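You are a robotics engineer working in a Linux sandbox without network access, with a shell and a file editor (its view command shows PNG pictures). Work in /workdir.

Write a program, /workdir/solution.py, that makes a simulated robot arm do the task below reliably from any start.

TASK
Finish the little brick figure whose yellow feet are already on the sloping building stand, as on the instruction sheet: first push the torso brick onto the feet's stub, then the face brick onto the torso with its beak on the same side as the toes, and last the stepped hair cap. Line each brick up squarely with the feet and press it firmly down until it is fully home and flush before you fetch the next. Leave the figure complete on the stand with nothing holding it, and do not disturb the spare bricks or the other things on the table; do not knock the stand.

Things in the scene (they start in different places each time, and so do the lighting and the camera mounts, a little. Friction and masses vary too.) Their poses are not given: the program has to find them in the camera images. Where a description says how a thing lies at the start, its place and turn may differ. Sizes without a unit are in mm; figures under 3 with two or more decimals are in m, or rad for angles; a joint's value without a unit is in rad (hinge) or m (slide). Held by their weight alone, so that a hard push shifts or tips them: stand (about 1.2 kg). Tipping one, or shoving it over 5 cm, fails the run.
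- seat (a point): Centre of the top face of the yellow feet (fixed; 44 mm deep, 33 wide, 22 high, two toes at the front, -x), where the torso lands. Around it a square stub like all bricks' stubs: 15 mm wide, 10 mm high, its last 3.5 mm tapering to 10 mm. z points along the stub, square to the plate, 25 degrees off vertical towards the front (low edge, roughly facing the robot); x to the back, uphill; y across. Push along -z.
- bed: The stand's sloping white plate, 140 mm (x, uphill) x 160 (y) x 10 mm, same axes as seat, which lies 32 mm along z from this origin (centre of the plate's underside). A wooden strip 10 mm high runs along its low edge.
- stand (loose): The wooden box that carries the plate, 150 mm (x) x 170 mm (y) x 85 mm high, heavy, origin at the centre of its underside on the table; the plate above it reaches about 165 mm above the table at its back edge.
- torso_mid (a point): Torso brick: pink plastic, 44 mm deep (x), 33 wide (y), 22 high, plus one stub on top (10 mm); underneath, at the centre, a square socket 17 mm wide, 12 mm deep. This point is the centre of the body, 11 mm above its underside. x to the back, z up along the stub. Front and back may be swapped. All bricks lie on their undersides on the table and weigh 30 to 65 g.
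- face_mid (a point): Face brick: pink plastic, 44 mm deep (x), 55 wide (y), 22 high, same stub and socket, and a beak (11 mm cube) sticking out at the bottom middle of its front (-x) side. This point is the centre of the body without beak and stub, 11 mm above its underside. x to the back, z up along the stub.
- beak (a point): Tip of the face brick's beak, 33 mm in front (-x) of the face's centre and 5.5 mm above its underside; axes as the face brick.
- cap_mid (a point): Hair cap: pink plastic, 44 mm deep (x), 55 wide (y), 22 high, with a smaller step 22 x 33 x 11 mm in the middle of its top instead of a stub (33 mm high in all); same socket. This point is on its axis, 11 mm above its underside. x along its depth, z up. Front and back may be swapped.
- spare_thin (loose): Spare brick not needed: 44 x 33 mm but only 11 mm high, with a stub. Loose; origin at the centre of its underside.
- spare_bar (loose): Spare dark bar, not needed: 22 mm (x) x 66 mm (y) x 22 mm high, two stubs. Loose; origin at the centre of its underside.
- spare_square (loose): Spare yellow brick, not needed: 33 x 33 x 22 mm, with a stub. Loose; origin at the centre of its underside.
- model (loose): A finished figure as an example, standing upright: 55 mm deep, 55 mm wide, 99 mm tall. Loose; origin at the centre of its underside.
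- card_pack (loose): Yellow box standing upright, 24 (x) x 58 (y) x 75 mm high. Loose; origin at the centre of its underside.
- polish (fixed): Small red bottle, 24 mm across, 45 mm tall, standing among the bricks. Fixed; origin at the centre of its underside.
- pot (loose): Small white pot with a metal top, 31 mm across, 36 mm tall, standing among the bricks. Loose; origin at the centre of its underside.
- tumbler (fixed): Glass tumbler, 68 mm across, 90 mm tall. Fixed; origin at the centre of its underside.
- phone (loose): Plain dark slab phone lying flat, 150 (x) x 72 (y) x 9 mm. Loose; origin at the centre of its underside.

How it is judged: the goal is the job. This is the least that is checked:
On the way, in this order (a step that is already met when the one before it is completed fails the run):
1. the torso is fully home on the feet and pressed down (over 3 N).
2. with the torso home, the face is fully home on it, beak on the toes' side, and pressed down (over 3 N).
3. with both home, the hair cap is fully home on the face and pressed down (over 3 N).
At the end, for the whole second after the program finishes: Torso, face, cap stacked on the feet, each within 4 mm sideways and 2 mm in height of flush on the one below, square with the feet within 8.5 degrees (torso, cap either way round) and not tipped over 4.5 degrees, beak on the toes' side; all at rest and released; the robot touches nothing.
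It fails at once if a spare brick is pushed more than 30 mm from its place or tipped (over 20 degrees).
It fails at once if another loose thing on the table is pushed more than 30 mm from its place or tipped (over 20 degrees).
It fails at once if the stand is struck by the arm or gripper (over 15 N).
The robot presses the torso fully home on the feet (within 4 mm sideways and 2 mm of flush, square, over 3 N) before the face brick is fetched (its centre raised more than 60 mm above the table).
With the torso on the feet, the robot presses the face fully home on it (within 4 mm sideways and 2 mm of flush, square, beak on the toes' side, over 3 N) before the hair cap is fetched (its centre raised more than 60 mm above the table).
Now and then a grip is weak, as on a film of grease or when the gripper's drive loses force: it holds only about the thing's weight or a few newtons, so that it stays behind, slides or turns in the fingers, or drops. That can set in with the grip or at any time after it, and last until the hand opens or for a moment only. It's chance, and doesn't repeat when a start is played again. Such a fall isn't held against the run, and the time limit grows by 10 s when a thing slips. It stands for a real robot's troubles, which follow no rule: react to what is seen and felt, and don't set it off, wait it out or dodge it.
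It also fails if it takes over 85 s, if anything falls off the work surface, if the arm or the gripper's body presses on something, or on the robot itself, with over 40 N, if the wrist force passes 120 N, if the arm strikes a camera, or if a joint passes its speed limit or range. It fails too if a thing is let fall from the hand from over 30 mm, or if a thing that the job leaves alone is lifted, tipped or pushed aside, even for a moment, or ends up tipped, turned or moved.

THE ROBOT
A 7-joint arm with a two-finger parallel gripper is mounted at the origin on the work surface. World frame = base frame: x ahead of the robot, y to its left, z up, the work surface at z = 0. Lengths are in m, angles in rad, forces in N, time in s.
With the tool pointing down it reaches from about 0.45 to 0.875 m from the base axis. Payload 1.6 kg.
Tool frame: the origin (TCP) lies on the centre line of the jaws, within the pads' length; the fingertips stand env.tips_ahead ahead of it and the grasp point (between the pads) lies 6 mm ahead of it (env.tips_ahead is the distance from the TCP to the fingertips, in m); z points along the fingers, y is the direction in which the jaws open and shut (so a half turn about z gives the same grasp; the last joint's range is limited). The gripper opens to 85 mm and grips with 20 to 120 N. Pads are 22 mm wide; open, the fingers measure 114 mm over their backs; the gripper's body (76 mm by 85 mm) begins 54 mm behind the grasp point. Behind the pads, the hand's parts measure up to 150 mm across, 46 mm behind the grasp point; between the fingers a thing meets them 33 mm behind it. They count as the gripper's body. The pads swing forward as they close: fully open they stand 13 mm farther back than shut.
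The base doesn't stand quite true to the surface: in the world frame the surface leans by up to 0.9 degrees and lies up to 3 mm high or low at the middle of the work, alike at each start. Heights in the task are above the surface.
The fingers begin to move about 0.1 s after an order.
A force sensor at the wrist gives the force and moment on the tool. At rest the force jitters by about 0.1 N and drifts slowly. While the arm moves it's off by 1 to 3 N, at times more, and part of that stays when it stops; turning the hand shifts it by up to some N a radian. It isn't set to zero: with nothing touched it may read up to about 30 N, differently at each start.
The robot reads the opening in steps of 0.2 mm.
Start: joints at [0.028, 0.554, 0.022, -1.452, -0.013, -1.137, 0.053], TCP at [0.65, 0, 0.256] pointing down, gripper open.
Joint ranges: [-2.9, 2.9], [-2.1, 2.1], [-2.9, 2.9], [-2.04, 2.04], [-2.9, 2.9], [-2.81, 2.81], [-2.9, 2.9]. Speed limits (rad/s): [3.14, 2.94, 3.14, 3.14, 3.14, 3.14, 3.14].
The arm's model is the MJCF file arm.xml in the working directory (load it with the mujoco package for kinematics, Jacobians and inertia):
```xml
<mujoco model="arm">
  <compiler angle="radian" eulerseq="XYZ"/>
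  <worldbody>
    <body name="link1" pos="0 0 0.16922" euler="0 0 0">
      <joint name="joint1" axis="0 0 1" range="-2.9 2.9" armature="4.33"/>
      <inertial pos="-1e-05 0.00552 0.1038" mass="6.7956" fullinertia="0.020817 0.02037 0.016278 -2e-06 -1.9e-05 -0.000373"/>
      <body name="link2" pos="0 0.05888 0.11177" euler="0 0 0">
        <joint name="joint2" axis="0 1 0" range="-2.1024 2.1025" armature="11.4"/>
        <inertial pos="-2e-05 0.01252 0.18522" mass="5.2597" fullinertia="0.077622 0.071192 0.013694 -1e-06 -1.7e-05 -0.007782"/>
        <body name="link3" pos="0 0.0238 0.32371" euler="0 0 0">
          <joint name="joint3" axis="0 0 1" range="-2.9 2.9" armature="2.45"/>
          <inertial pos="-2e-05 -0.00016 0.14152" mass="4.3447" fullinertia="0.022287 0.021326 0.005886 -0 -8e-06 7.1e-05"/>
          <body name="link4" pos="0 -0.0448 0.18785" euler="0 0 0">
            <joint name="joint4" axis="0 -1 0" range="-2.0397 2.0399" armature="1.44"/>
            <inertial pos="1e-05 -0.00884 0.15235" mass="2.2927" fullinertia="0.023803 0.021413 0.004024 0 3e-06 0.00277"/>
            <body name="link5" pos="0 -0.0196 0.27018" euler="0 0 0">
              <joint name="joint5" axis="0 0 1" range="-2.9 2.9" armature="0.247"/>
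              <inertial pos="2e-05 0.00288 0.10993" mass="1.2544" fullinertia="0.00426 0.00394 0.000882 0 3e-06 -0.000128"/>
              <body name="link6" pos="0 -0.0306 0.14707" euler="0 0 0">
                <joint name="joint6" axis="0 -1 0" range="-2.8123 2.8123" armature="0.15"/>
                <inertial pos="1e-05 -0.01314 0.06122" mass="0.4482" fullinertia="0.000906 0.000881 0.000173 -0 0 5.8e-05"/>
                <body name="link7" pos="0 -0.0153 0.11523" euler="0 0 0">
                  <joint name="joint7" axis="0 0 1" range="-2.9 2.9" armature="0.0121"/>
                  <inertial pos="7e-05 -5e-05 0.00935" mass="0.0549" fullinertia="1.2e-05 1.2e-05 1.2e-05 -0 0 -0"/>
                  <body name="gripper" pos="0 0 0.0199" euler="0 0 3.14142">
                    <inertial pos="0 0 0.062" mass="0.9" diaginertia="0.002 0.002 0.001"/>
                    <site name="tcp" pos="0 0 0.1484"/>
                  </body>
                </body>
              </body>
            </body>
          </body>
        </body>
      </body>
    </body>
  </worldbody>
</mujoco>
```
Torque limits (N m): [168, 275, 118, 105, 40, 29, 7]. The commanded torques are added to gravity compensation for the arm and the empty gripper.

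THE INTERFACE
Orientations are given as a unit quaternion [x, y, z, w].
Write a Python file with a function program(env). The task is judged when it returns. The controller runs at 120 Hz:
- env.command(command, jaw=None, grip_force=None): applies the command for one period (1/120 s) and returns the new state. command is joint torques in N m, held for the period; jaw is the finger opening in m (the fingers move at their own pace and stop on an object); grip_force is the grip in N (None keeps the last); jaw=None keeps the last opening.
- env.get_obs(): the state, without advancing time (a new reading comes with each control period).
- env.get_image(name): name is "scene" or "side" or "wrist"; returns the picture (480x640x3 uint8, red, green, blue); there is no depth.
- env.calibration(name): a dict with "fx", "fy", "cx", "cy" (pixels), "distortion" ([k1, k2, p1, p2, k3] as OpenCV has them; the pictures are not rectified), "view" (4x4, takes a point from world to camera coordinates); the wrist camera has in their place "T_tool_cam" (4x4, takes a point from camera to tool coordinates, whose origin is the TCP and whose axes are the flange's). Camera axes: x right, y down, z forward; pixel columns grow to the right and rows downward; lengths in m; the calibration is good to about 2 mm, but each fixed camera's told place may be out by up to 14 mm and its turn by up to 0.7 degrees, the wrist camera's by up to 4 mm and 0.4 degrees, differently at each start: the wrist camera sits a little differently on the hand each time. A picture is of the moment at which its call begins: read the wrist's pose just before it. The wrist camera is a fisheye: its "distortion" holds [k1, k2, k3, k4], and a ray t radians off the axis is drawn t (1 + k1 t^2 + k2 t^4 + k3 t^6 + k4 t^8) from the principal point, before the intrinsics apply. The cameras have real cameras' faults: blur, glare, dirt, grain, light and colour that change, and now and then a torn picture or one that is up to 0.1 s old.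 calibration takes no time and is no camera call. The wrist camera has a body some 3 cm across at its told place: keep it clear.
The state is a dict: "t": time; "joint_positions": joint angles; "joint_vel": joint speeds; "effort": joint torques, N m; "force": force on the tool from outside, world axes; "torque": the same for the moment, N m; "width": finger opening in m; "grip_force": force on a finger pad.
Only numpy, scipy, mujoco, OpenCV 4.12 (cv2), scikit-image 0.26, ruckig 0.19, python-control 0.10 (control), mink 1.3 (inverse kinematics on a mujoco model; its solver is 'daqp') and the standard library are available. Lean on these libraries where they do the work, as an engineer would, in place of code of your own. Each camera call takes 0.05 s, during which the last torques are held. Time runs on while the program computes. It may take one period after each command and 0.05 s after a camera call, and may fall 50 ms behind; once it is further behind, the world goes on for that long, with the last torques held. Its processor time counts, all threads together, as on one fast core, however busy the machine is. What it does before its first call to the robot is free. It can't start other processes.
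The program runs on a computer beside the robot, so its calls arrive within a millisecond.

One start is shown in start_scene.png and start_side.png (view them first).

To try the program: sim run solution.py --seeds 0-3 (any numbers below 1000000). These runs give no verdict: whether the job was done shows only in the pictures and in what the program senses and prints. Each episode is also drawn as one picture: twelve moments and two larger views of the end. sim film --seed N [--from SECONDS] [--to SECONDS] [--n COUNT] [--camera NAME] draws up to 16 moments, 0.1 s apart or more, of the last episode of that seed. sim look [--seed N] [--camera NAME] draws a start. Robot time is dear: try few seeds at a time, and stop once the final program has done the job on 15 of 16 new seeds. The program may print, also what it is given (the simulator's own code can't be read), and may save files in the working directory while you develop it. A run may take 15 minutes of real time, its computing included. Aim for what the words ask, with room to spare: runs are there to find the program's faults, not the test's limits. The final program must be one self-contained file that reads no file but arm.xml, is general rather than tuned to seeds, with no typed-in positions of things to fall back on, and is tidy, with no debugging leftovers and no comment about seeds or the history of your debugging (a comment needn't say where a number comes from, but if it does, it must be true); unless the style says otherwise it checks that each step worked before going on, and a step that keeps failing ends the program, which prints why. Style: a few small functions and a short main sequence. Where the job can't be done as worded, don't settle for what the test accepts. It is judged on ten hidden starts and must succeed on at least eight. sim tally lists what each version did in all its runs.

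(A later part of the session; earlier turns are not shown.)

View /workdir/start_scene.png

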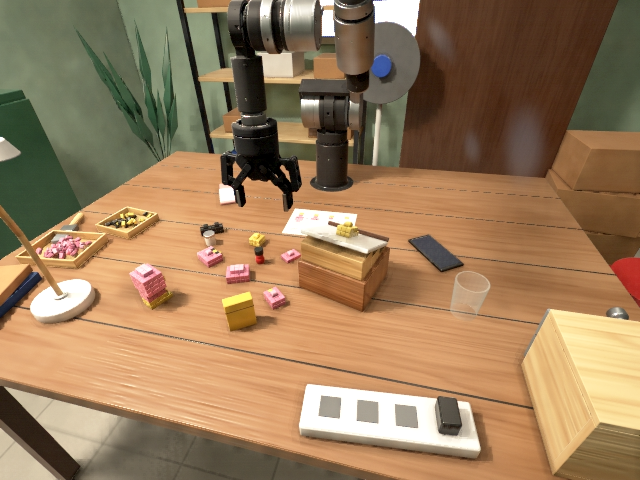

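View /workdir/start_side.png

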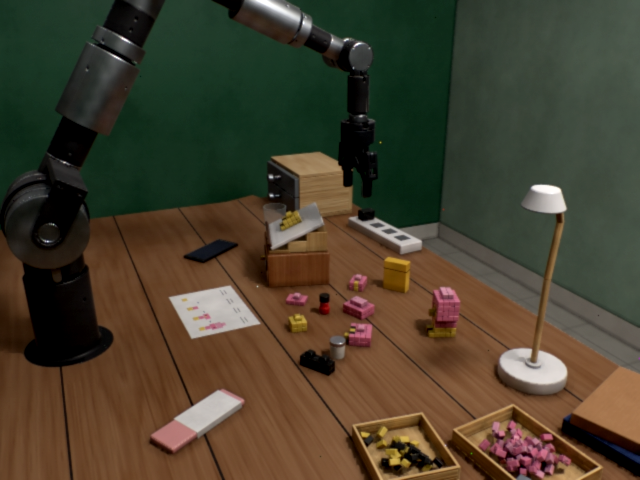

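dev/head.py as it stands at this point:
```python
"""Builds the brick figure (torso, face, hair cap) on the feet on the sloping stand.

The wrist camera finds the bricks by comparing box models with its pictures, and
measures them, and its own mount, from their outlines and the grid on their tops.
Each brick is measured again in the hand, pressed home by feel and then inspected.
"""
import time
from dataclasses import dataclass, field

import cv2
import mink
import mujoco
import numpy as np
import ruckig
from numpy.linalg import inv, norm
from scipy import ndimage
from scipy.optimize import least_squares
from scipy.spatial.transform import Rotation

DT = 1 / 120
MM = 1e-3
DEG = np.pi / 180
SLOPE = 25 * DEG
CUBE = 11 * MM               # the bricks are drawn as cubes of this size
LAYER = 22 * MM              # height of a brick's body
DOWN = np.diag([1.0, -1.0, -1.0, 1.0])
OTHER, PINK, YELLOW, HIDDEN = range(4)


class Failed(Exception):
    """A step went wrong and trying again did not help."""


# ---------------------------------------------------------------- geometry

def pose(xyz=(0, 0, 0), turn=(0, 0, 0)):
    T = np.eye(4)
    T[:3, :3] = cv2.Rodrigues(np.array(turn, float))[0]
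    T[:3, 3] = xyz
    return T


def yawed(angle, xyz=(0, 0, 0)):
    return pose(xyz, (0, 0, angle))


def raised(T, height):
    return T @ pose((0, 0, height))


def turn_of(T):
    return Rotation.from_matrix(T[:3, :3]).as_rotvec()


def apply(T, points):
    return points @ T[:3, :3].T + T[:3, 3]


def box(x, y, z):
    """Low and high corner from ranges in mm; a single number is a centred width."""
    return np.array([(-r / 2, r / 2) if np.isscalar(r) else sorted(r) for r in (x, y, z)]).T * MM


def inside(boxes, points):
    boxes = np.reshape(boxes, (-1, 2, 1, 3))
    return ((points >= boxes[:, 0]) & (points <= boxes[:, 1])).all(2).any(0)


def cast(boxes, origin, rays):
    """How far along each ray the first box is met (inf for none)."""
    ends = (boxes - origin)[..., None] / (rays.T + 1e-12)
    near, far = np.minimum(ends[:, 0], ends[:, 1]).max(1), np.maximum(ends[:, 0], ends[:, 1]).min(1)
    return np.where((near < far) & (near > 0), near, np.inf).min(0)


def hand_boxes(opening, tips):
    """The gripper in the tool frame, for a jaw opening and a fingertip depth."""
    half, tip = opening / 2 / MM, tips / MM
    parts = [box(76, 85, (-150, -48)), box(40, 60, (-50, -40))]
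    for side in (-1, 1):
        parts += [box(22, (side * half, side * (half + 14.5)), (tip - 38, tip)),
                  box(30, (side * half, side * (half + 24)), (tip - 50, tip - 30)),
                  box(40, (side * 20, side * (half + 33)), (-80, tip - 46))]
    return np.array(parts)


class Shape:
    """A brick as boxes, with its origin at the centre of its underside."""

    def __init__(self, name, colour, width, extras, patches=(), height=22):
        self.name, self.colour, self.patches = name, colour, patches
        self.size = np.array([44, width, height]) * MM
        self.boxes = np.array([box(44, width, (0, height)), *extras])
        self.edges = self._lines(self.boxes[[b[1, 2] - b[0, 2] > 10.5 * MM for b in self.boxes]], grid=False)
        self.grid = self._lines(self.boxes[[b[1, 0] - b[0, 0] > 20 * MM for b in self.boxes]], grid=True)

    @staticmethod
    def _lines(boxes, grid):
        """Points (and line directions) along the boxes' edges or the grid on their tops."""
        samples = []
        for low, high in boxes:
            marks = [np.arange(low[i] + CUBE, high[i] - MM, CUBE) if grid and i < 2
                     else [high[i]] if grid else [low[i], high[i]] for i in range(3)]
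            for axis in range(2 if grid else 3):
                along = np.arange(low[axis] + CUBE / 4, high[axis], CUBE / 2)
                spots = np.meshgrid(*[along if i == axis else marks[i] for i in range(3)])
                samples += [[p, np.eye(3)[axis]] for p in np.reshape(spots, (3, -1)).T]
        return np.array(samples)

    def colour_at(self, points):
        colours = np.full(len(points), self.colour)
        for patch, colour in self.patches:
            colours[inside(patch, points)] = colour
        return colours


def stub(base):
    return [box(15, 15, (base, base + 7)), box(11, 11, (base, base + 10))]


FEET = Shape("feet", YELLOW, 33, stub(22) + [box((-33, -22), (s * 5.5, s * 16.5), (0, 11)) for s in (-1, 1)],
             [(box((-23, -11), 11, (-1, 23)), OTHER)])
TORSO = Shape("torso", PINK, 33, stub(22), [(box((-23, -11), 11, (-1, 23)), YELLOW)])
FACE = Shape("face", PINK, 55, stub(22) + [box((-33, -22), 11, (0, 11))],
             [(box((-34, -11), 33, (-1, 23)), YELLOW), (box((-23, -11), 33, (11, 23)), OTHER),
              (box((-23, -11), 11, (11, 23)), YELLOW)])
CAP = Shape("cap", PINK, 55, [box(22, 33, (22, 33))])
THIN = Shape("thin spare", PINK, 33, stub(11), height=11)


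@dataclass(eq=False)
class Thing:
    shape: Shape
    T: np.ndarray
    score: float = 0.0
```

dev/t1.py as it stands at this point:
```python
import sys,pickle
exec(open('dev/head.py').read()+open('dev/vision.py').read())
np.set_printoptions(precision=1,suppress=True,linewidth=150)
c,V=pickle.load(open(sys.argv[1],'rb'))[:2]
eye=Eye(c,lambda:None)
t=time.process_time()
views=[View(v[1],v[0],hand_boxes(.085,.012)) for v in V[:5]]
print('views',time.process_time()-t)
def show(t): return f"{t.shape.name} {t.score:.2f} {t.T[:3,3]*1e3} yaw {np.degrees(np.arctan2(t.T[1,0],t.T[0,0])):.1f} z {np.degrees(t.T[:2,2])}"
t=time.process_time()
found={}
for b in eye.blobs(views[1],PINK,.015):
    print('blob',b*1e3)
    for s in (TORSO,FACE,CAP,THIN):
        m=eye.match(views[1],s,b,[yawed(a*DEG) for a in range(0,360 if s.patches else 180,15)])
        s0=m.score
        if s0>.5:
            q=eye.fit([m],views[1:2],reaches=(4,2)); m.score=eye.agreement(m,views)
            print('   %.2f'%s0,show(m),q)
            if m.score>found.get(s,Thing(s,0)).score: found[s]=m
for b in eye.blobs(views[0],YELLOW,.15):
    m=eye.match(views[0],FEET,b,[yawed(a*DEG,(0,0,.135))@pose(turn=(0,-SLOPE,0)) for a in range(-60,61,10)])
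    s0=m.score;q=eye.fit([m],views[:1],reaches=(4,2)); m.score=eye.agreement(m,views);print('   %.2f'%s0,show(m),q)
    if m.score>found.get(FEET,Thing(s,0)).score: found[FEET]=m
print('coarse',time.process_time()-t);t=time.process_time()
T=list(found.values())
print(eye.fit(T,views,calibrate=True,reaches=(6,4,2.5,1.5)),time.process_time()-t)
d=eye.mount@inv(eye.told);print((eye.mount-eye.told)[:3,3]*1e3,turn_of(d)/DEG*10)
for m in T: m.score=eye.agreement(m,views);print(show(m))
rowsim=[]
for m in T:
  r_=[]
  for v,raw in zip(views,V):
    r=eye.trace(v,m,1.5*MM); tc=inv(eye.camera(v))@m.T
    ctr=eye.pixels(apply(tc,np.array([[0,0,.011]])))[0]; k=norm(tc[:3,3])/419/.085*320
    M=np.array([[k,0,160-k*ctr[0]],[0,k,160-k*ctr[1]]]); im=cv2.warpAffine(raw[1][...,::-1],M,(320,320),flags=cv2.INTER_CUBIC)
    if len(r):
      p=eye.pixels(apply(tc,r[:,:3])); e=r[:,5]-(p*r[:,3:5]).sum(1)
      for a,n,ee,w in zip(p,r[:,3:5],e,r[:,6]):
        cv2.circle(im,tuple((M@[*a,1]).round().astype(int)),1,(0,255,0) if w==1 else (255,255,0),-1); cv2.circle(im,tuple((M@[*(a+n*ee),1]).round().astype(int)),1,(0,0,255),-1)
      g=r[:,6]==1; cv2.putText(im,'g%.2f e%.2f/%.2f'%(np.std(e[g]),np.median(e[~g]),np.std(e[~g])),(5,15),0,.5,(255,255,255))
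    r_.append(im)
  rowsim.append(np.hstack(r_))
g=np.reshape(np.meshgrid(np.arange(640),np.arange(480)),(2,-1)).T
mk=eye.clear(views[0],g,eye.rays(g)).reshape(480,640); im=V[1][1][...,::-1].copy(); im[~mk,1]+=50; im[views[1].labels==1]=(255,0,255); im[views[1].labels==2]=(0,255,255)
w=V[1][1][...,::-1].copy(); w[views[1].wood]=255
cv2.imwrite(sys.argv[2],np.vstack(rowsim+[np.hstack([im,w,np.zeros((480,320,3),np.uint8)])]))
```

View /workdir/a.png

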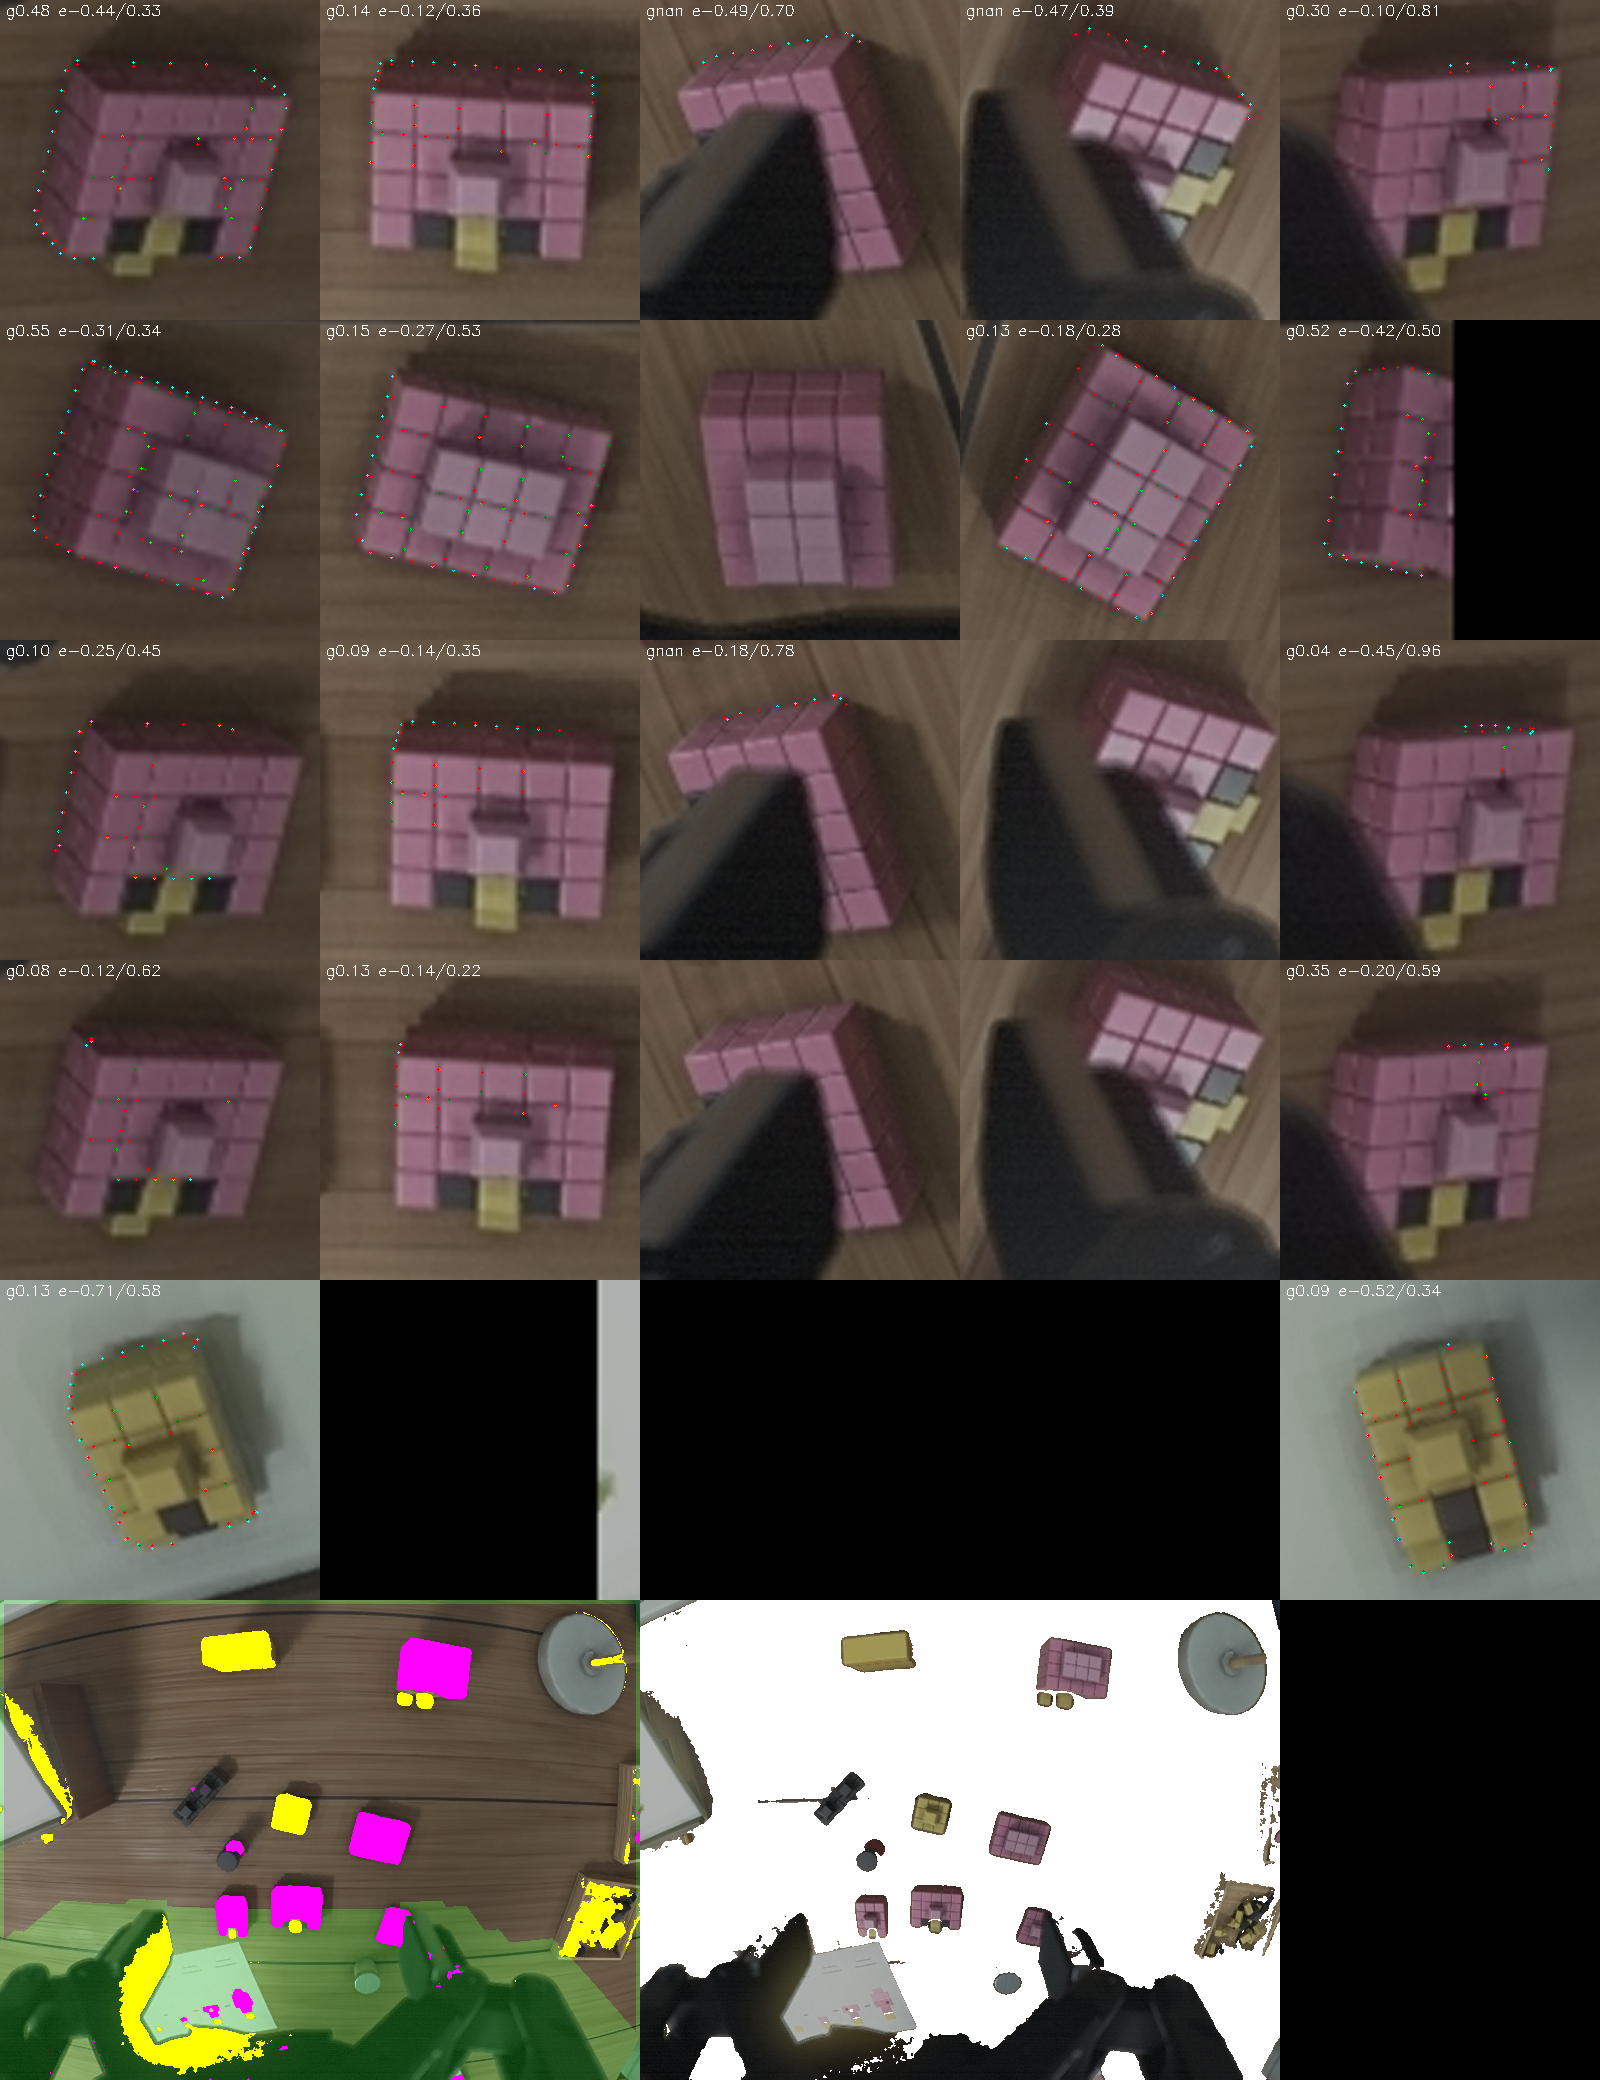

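```bash
cd /workdir; cat > dev/arm.py <<'E'
# ---------------------------------------------------------------- arm

class Arm:
    """Joint-space servo with free moves, straight moves and a force-guided press."""

    BANDWIDTH = np.array([26.0, 26, 26, 28, 30, 32, 40])

    def __init__(self, env):
        self.env = env
        self.model = mujoco.MjModel.from_xml_path("arm.xml")
        self.model.jnt_range[:] += [0.03, -0.03]
        self.data = mujoco.MjData(self.model)
        self.config = mink.Configuration(self.model)
        self.limits = [mink.ConfigurationLimit(self.model)]
        self.tcp_task = mink.FrameTask("tcp", "site", 1.0, 0.3)
        self.elbow_task = mink.PostureTask(self.model, cost=[0, 0, 1, 0, 0, 0, 0])
        self.obs = env.get_obs()
        self.q, self.speed = self.obs["joint_positions"].copy(), np.zeros(7)
        self.integral, self.force = np.zeros(7), np.array(self.obs["force"])
        self.jaw = OPEN
        self.ticked = time.process_time()

    def fk(self, q):
        self.data.qpos[:] = q
        mujoco.mj_kinematics(self.model, self.data)
        T = pose(self.data.site_xpos[0])
        T[:3, :3] = self.data.site_xmat[0].reshape(3, 3)
        return T

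    def tool(self):
        return self.fk(self.obs["joint_positions"])

    def tips(self, opening):
        """How far the fingertips stand ahead of the TCP: they swing back as they open."""
        return self.env.tips_ahead - 13 * MM * (max(opening, 0) / OPEN) ** 2.6

    def ik(self, T, seed, steps):
        """Joint angles for a tool pose, with joint 3 kept as in `seed`."""
        self.config.update(seed)
        self.tcp_task.set_target(mink.SE3.from_matrix(T))
        self.elbow_task.set_target(seed)
        for _ in range(steps):
            step = mink.solve_ik(self.config, [self.tcp_task, self.elbow_task], 1.0, "daqp", 1e-6, limits=self.limits)
            self.config.integrate_inplace(step / max(1, abs(step).max() / 0.4), 1.0)
            if abs(step).max() < 1e-4:
                break
        return self.config.q.copy()

    def solve(self, *poses):
        """Joint angles for the first pose from which all the poses are in reach, or None.

        Close to the base the elbow has to swing aside (joint 3) to stay in its range.
        """
        last = poses[-1]
        bearing = np.arctan2(last[1, 3], last[0, 3])
        roll = (bearing - np.arctan2(last[0, 1], -last[1, 1]) + np.pi) % (2 * np.pi) - np.pi
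        for swing in (0, 0.25, -0.25, 0.5, -0.5, 0.75, -0.75, 1.0, -1.0):
            q = np.array([bearing, 0.5, swing, -1.5, 0, -1.1, np.clip(roll, -2.8, 2.8)])
            for T in reversed(poses):
                q = self.ik(T, q, 14)
                self.breathe()
                miss = inv(T) @ self.fk(q)
                spare = self.model.jnt_range[:, 1] - abs(q)
                if norm(miss[:3, 3]) > 0.2 * MM or norm(turn_of(miss)) > 0.2 * DEG or spare.min() < 0.02 or q[5] > -0.2:
                    break
            else:
                return q
        return None

    def tick(self, speed=0.0, acceleration=0.0):
        """One control period towards the joint target self.q."""
        q, w = self.obs["joint_positions"], self.BANDWIDTH
        error = self.q - q
        self.integral += w ** 3 / 6 * error * DT
        wanted = acceleration + w ** 2 * error + 1.6 * w * (speed - self.obs["joint_vel"]) + self.integral
        self.data.qpos[:] = q
        mujoco.mj_forward(self.model, self.data)
        torque = np.zeros(7)
        mujoco.mj_mulM(self.model, self.data, torque, wanted)
        self.obs = self.env.command(torque, jaw=self.jaw, grip_force=GRIP_FORCE)
        self.force += 0.4 * (self.obs["force"] - self.force)
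        self.speed = np.zeros(7) + speed
        self.ticked = time.process_time()

    def breathe(self):
        """Keeps the servo running during long computations."""
        if time.process_time() - self.ticked > 0.7 * DT:
            self.tick()

    def wait(self, seconds):
        for _ in range(round(seconds / DT)):
            self.tick()

    def travel(self, *poses, pace=1.0):
        """Free move to the first pose, in a posture that also reaches the others."""
        goal = self.solve(*poses)
        if goal is None:
            raise Failed(f"{np.round(poses[-1][:3, 3], 3)} is out of reach")
        plan, path = ruckig.InputParameter(7), ruckig.Trajectory(7)
        plan.current_position, plan.target_position = self.q, goal
        plan.max_velocity = np.repeat([1.0, 2.0], [4, 3]) * pace
        plan.max_acceleration = np.repeat([2.5, 6.0], [4, 3]) * pace ** 2
        plan.max_jerk = np.repeat([15.0, 40.0], [4, 3]) * pace ** 3
        plan.synchronization = ruckig.Synchronization.Phase
        ruckig.Ruckig(7).calculate(plan, path)
        for t in np.arange(0, path.duration + DT, DT):
            self.q, speed, acceleration = map(np.array, path.at_time(t))
            self.tick(speed, acceleration)

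    def follow(self, T, smooth=True):
        q = self.ik(T, self.q, 2)
        speed = np.clip((q - self.q) / DT, -2.2, 2.2)
        self.q = self.q + speed * DT
        self.tick(speed, np.clip((speed - self.speed) / DT, -8, 8) if smooth else 0.0)

    def line(self, T, speed=0.2, guard=np.inf):
        """Straight move; stops and returns False if the wrist force changes by over `guard`."""
        start, rest = self.fk(self.q), self.force.copy()
        move = inv(start) @ T
        shift, turn = move[:3, 3], turn_of(move)
        seconds = max(1.5 * norm(shift) / speed, 3 * np.sqrt(norm(shift) / speed / 8), 1.5 * norm(turn), 0.2)
        for s in np.linspace(0, 1, round(seconds / DT))[1:]:
            s = s ** 3 * (10 - 15 * s + 6 * s ** 2)
            self.follow(start @ pose(s * shift, s * turn))
            if norm(self.force - rest) > guard:
                self.q = self.obs["joint_positions"].copy()
                return False
        return True

    def set_jaw(self, opening):
        """Moves the fingers and waits until they have stopped; returns the opening."""
        self.jaw = opening
        self.wait(0.2)
        for _ in range(25):
            before = self.obs["width"]
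            self.wait(0.07)
            if abs(self.obs["width"] - before) < 0.3 * MM:
                break
        return self.obs["width"]

    def press(self, home, axes, force, overrun):
        """Lowers the tool along -z of `axes` towards `home`, giving way sideways, until it
        has held `force`, then eases off. Returns its height over `home` and whether it held."""
        R = axes[:3, :3]
        self.wait(0.15)
        rest, held = self.force.copy(), 0.0
        offset = R.T @ (self.fk(self.q) - home)[:3, 3]
        for _ in range(round(4 / DT)):
            felt = R.T @ (self.force - rest)
            sideways = felt[:2] - np.clip(felt[:2], -1.5, 1.5)
            fastest = np.clip(4 * abs(offset[2]), 7 * MM, 18 * MM)
            offset[:2] = np.clip(offset[:2] + np.clip(1.5 * sideways, -10, 10) * MM * DT, -5 * MM, 5 * MM)
            offset[2] -= fastest * np.clip(1 - felt[2] / force, -1, 1) * DT
            self.follow(pose(R @ offset) @ home, smooth=False)
            held = held + DT if felt[2] > 0.75 * force else 0.0
            if held > 0.4 or offset[2] < -overrun:
                break
        height = R[:, 2] @ (self.tool() - home)[:3, 3]
        for _ in range(round(0.5 / DT)):
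            if R[:, 2] @ (self.force - rest) < 3:
                break
            offset[2] += 5 * MM * DT
            self.follow(pose(R @ offset) @ home, smooth=False)
        return height, held > 0.4


E
python - <<'E'
s=open('/workdir/dev/head.py').read()
s=s.replace('''DOWN = np''','''OPEN = 85 * MM
GRIP_FORCE = 60.0
PRESS_FORCE = 11.0
DOWN = np''')
s=s.replace('''    parts = [box(76, 85, (-150, -48)), box(40, 60, (-50, -40))]''','''    parts = [box(38, 85, (-100, -58))]''')
s=s.replace('''box(30, (side * half, side * (half + 24)), (tip - 50, tip - 30)),
                  box(40, (side * 20, side * (half + 33)), (-80, tip - 46))]''','''box(28, (side * (half + 4), side * (half + 24)), (tip - 52, tip - 32)),
                  box(38, (side * (half + 2), side * (half + 33)), (-80, tip - 50))]''')
open('/workdir/dev/head.py','w').write(s)
E
cat > dev/t2.py <<'E'
exec(open('dev/head.py').read()+open('dev/arm.py').read())
class E:
    tips_ahead=.025
    def get_obs(s): return dict(joint_positions=np.zeros(7),force=np.zeros(3))
a=Arm(E()); a.breathe=lambda:None
np.set_printoptions(precision=2,suppress=True)
for r in (.43,.44,.45,.46,.47,.48,.5,.52,.8):
    t=time.time(); T=pose((r,0,.03))@DOWN; print(r,a.solve(raised(T,-.2),T),round(time.time()-t,3))
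for x in (.52,.55,.58,.6,.65,.75):
  for y in (-30,0,30):
    T=yawed(y*DEG,(x,.15,.137))@pose(turn=(0,-SLOPE,0)); print(x,y,a.solve(raised(T,.13)@DOWN,raised(T,.05)@DOWN))
E
python dev/t2.py;  python -W ignore dev/t1.py data/s83004.pkl b.png; python -c "
import cv2;cv2.imwrite('b.png',cv2.imread('b.png')[-480:,:1280])"
```

View /workdir/b.png

```text
0.43 [ 0.78  0.59 -1.   -1.87  0.59 -1.01 -0.48] 0.009
0.44 [ 0.64  0.46 -0.75 -1.89  0.38 -0.94 -0.29] 0.005
0.45 [ 0.63  0.48 -0.75 -1.86  0.4  -0.95 -0.3 ] 0.004
0.46 [ 0.45  0.39 -0.5  -1.88  0.23 -0.92 -0.15] 0.003
0.47 [ 0.45  0.41 -0.5  -1.86  0.24 -0.93 -0.16] 0.003
0.48 [ 0.44  0.43 -0.5  -1.84  0.25 -0.94 -0.17] 0.003
0.5 [ 0.25  0.39 -0.25 -1.83  0.12 -0.94 -0.05] 0.002
0.52 [ 0.05  0.36  0.   -1.84 -0.   -0.94  0.05] 0.001
0.8 [ 0.03  0.88  0.   -0.92 -0.   -1.34  0.03] 0.001
0.52 -30 [ 1.22  0.46 -0.75 -1.95 -0.12 -0.63  1.17]
0.52 0 None
0.52 30 [ 1.01  0.45 -1.   -1.97  0.93 -0.69 -1.06]
0.55 -30 [ 0.99  0.4  -0.5  -1.94 -0.32 -0.65  1.3 ]
0.55 0 [ 1.06  0.39 -0.75 -1.99  0.22 -0.46  0.23]
0.55 30 [ 0.64  0.29 -0.5  -1.98  0.55 -0.55 -0.76]
0.58 -30 [ 0.75  0.37 -0.25 -1.92 -0.46 -0.69  1.38]
0.58 0 [ 0.83  0.34 -0.5  -1.98  0.   -0.45  0.39]
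0.58 30 [ 0.41  0.27 -0.25 -1.96  0.42 -0.53 -0.66]
0.6 -30 [ 0.53  0.34 -0.   -1.93 -0.58 -0.73  1.46]
0.6 0 [ 0.61  0.3  -0.25 -1.99 -0.19 -0.46  0.54]
0.6 30 [ 0.2   0.26  0.   -1.97  0.28 -0.52 -0.54]
0.65 -30 [ 0.48  0.42 -0.   -1.81 -0.55 -0.75  1.39]
0.65 0 [ 0.36  0.33 -0.   -1.93 -0.32 -0.49  0.61]
0.65 30 [ 0.18  0.34  0.   -1.85  0.28 -0.56 -0.55]
0.75 -30 [ 0.41  0.57 -0.   -1.55 -0.49 -0.81  1.24]
0.75 0 [ 0.3   0.49  0.   -1.67 -0.23 -0.58  0.47]
0.75 30 [ 0.15  0.5  -0.   -1.59  0.26 -0.66 -0.55]
views 0.028692249999999975
blob [ 773.2 -224.1   15. ]
   0.57 face 0.41 [ 775.  -222.6    0.1] yaw -165.9 z [-0.8  2.7] (np.float64(0.8181818181818182), 22)
   0.68 cap 0.58 [ 769.7 -221.6   20.6] yaw 7.3 z [ 0.1 -0.1] (np.float64(0.75), 28)
blob [684.3 -80.4  15. ]
   0.51 torso 0.57 [689.4 -78.3   1.1] yaw -130.3 z [ 0.8 -0.9] (np.float64(0.9696969696969697), 33)
   0.87 face 0.76 [682.  -78.3   1.3] yaw -41.3 z [ 0.9 -2.5] (np.float64(1.0), 82)
   0.78 cap 0.65 [681.8 -77.9  -0.1] yaw 138.7 z [ 1.8 -2.8] (np.float64(0.9538461538461539), 65)
   0.52 thin spare 0.57 [688.1 -79.6   3.9] yaw 48.7 z [ 0.2 -0.1] (np.float64(0.9393939393939394), 33)
blob [ 635.7 -308.7   15. ]
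   0.81 torso 0.66 [ 635.7 -310.3   -6.5] yaw 137.9 z [-0.9  0.9] (np.float64(1.0), 38)
   0.59 face 0.51 [ 628.2 -308.7   -1.4] yaw 48.6 z [0.1 0.1] (np.float64(0.9411764705882353), 17)
   0.58 cap 0.53 [ 635.  -309.6    0.1] yaw 71.5 z [-0.1 -0. ] (np.float64(0.75), 12)
   0.95 thin spare 0.77 [ 634.8 -311.3    0.3] yaw 138.0 z [0.1 0.3] (np.float64(0.9827586206896551), 58)
blob [ 473.5 -249.2   15. ]
   0.86 torso 0.77 [ 470.2 -249.7   -0.7] yaw -36.9 z [0.1 0.1] (np.float64(0.9354838709677419), 31)
   0.65 face 0.58 [ 463.5 -258.1   -0.7] yaw -37.6 z [0.2 0.2] (np.float64(0.84), 25)
   0.67 cap 0.59 [ 470.9 -253.5    0.1] yaw 152.4 z [ 0.6 -0.3] (0.0, 0)
   0.80 thin spare 0.66 [ 468.9 -249.6    1.5] yaw 149.9 z [0.1 0. ] (np.float64(0.68), 25)
blob [ 472.5 -125.6   15. ]
   0.63 torso 0.65 [ 472.  -130.4    1.2] yaw 86.3 z [0.1 0.2] (np.float64(0.75), 20)
   0.83 face 0.84 [ 470.7 -125.4    0.9] yaw -6.1 z [-3.  0.] (np.float64(0.8076923076923077), 52)
   0.91 cap 0.82 [ 470.7 -125.2   -0.8] yaw 172.1 z [0.1 0.2] (np.float64(0.9629629629629629), 81)
   0.56 thin spare 0.60 [ 468.3 -125.9    2.1] yaw 104.6 z [-0.   0.1] (np.float64(0.5714285714285714), 14)
blob [296.4 -97.   15. ]
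   0.53 feet 0.24 [750.4 -37.8 135.5] yaw -50.8 z [-15.7  18.5] (0.0, 0)
   0.88 feet 0.68 [697.9 120.7 130.6] yaw -13.9 z [-23.1   5. ] (np.float64(1.0), 57)
   0.53 feet 0.20 [603.5   0.6 132.2] yaw 55.0 z [-12.1 -20.8] (0.0, 0)
coarse 0.8226503459999999
(np.float64(0.9506781750924784), 811) 1.493135852
[ 4.3 -1.1 -0.8] [ 1.9 -0.6 -1.8]
face 0.85 [ 475.6 -123.4    2.7] yaw -8.1 z [-0.4  0.4]
cap 0.94 [ 475.5 -123.4    2.7] yaw 172.1 z [0.7 0.1]
torso 0.87 [ 475.8 -247.2    2.9] yaw -36.8 z [0.  0.1]
thin spare 0.93 [ 639.6 -307.6    5. ] yaw 138.4 z [-0.   0.4]
feet 0.69 [702.1 122.9 137.4] yaw -13.9 z [-23.3   5.3]
```

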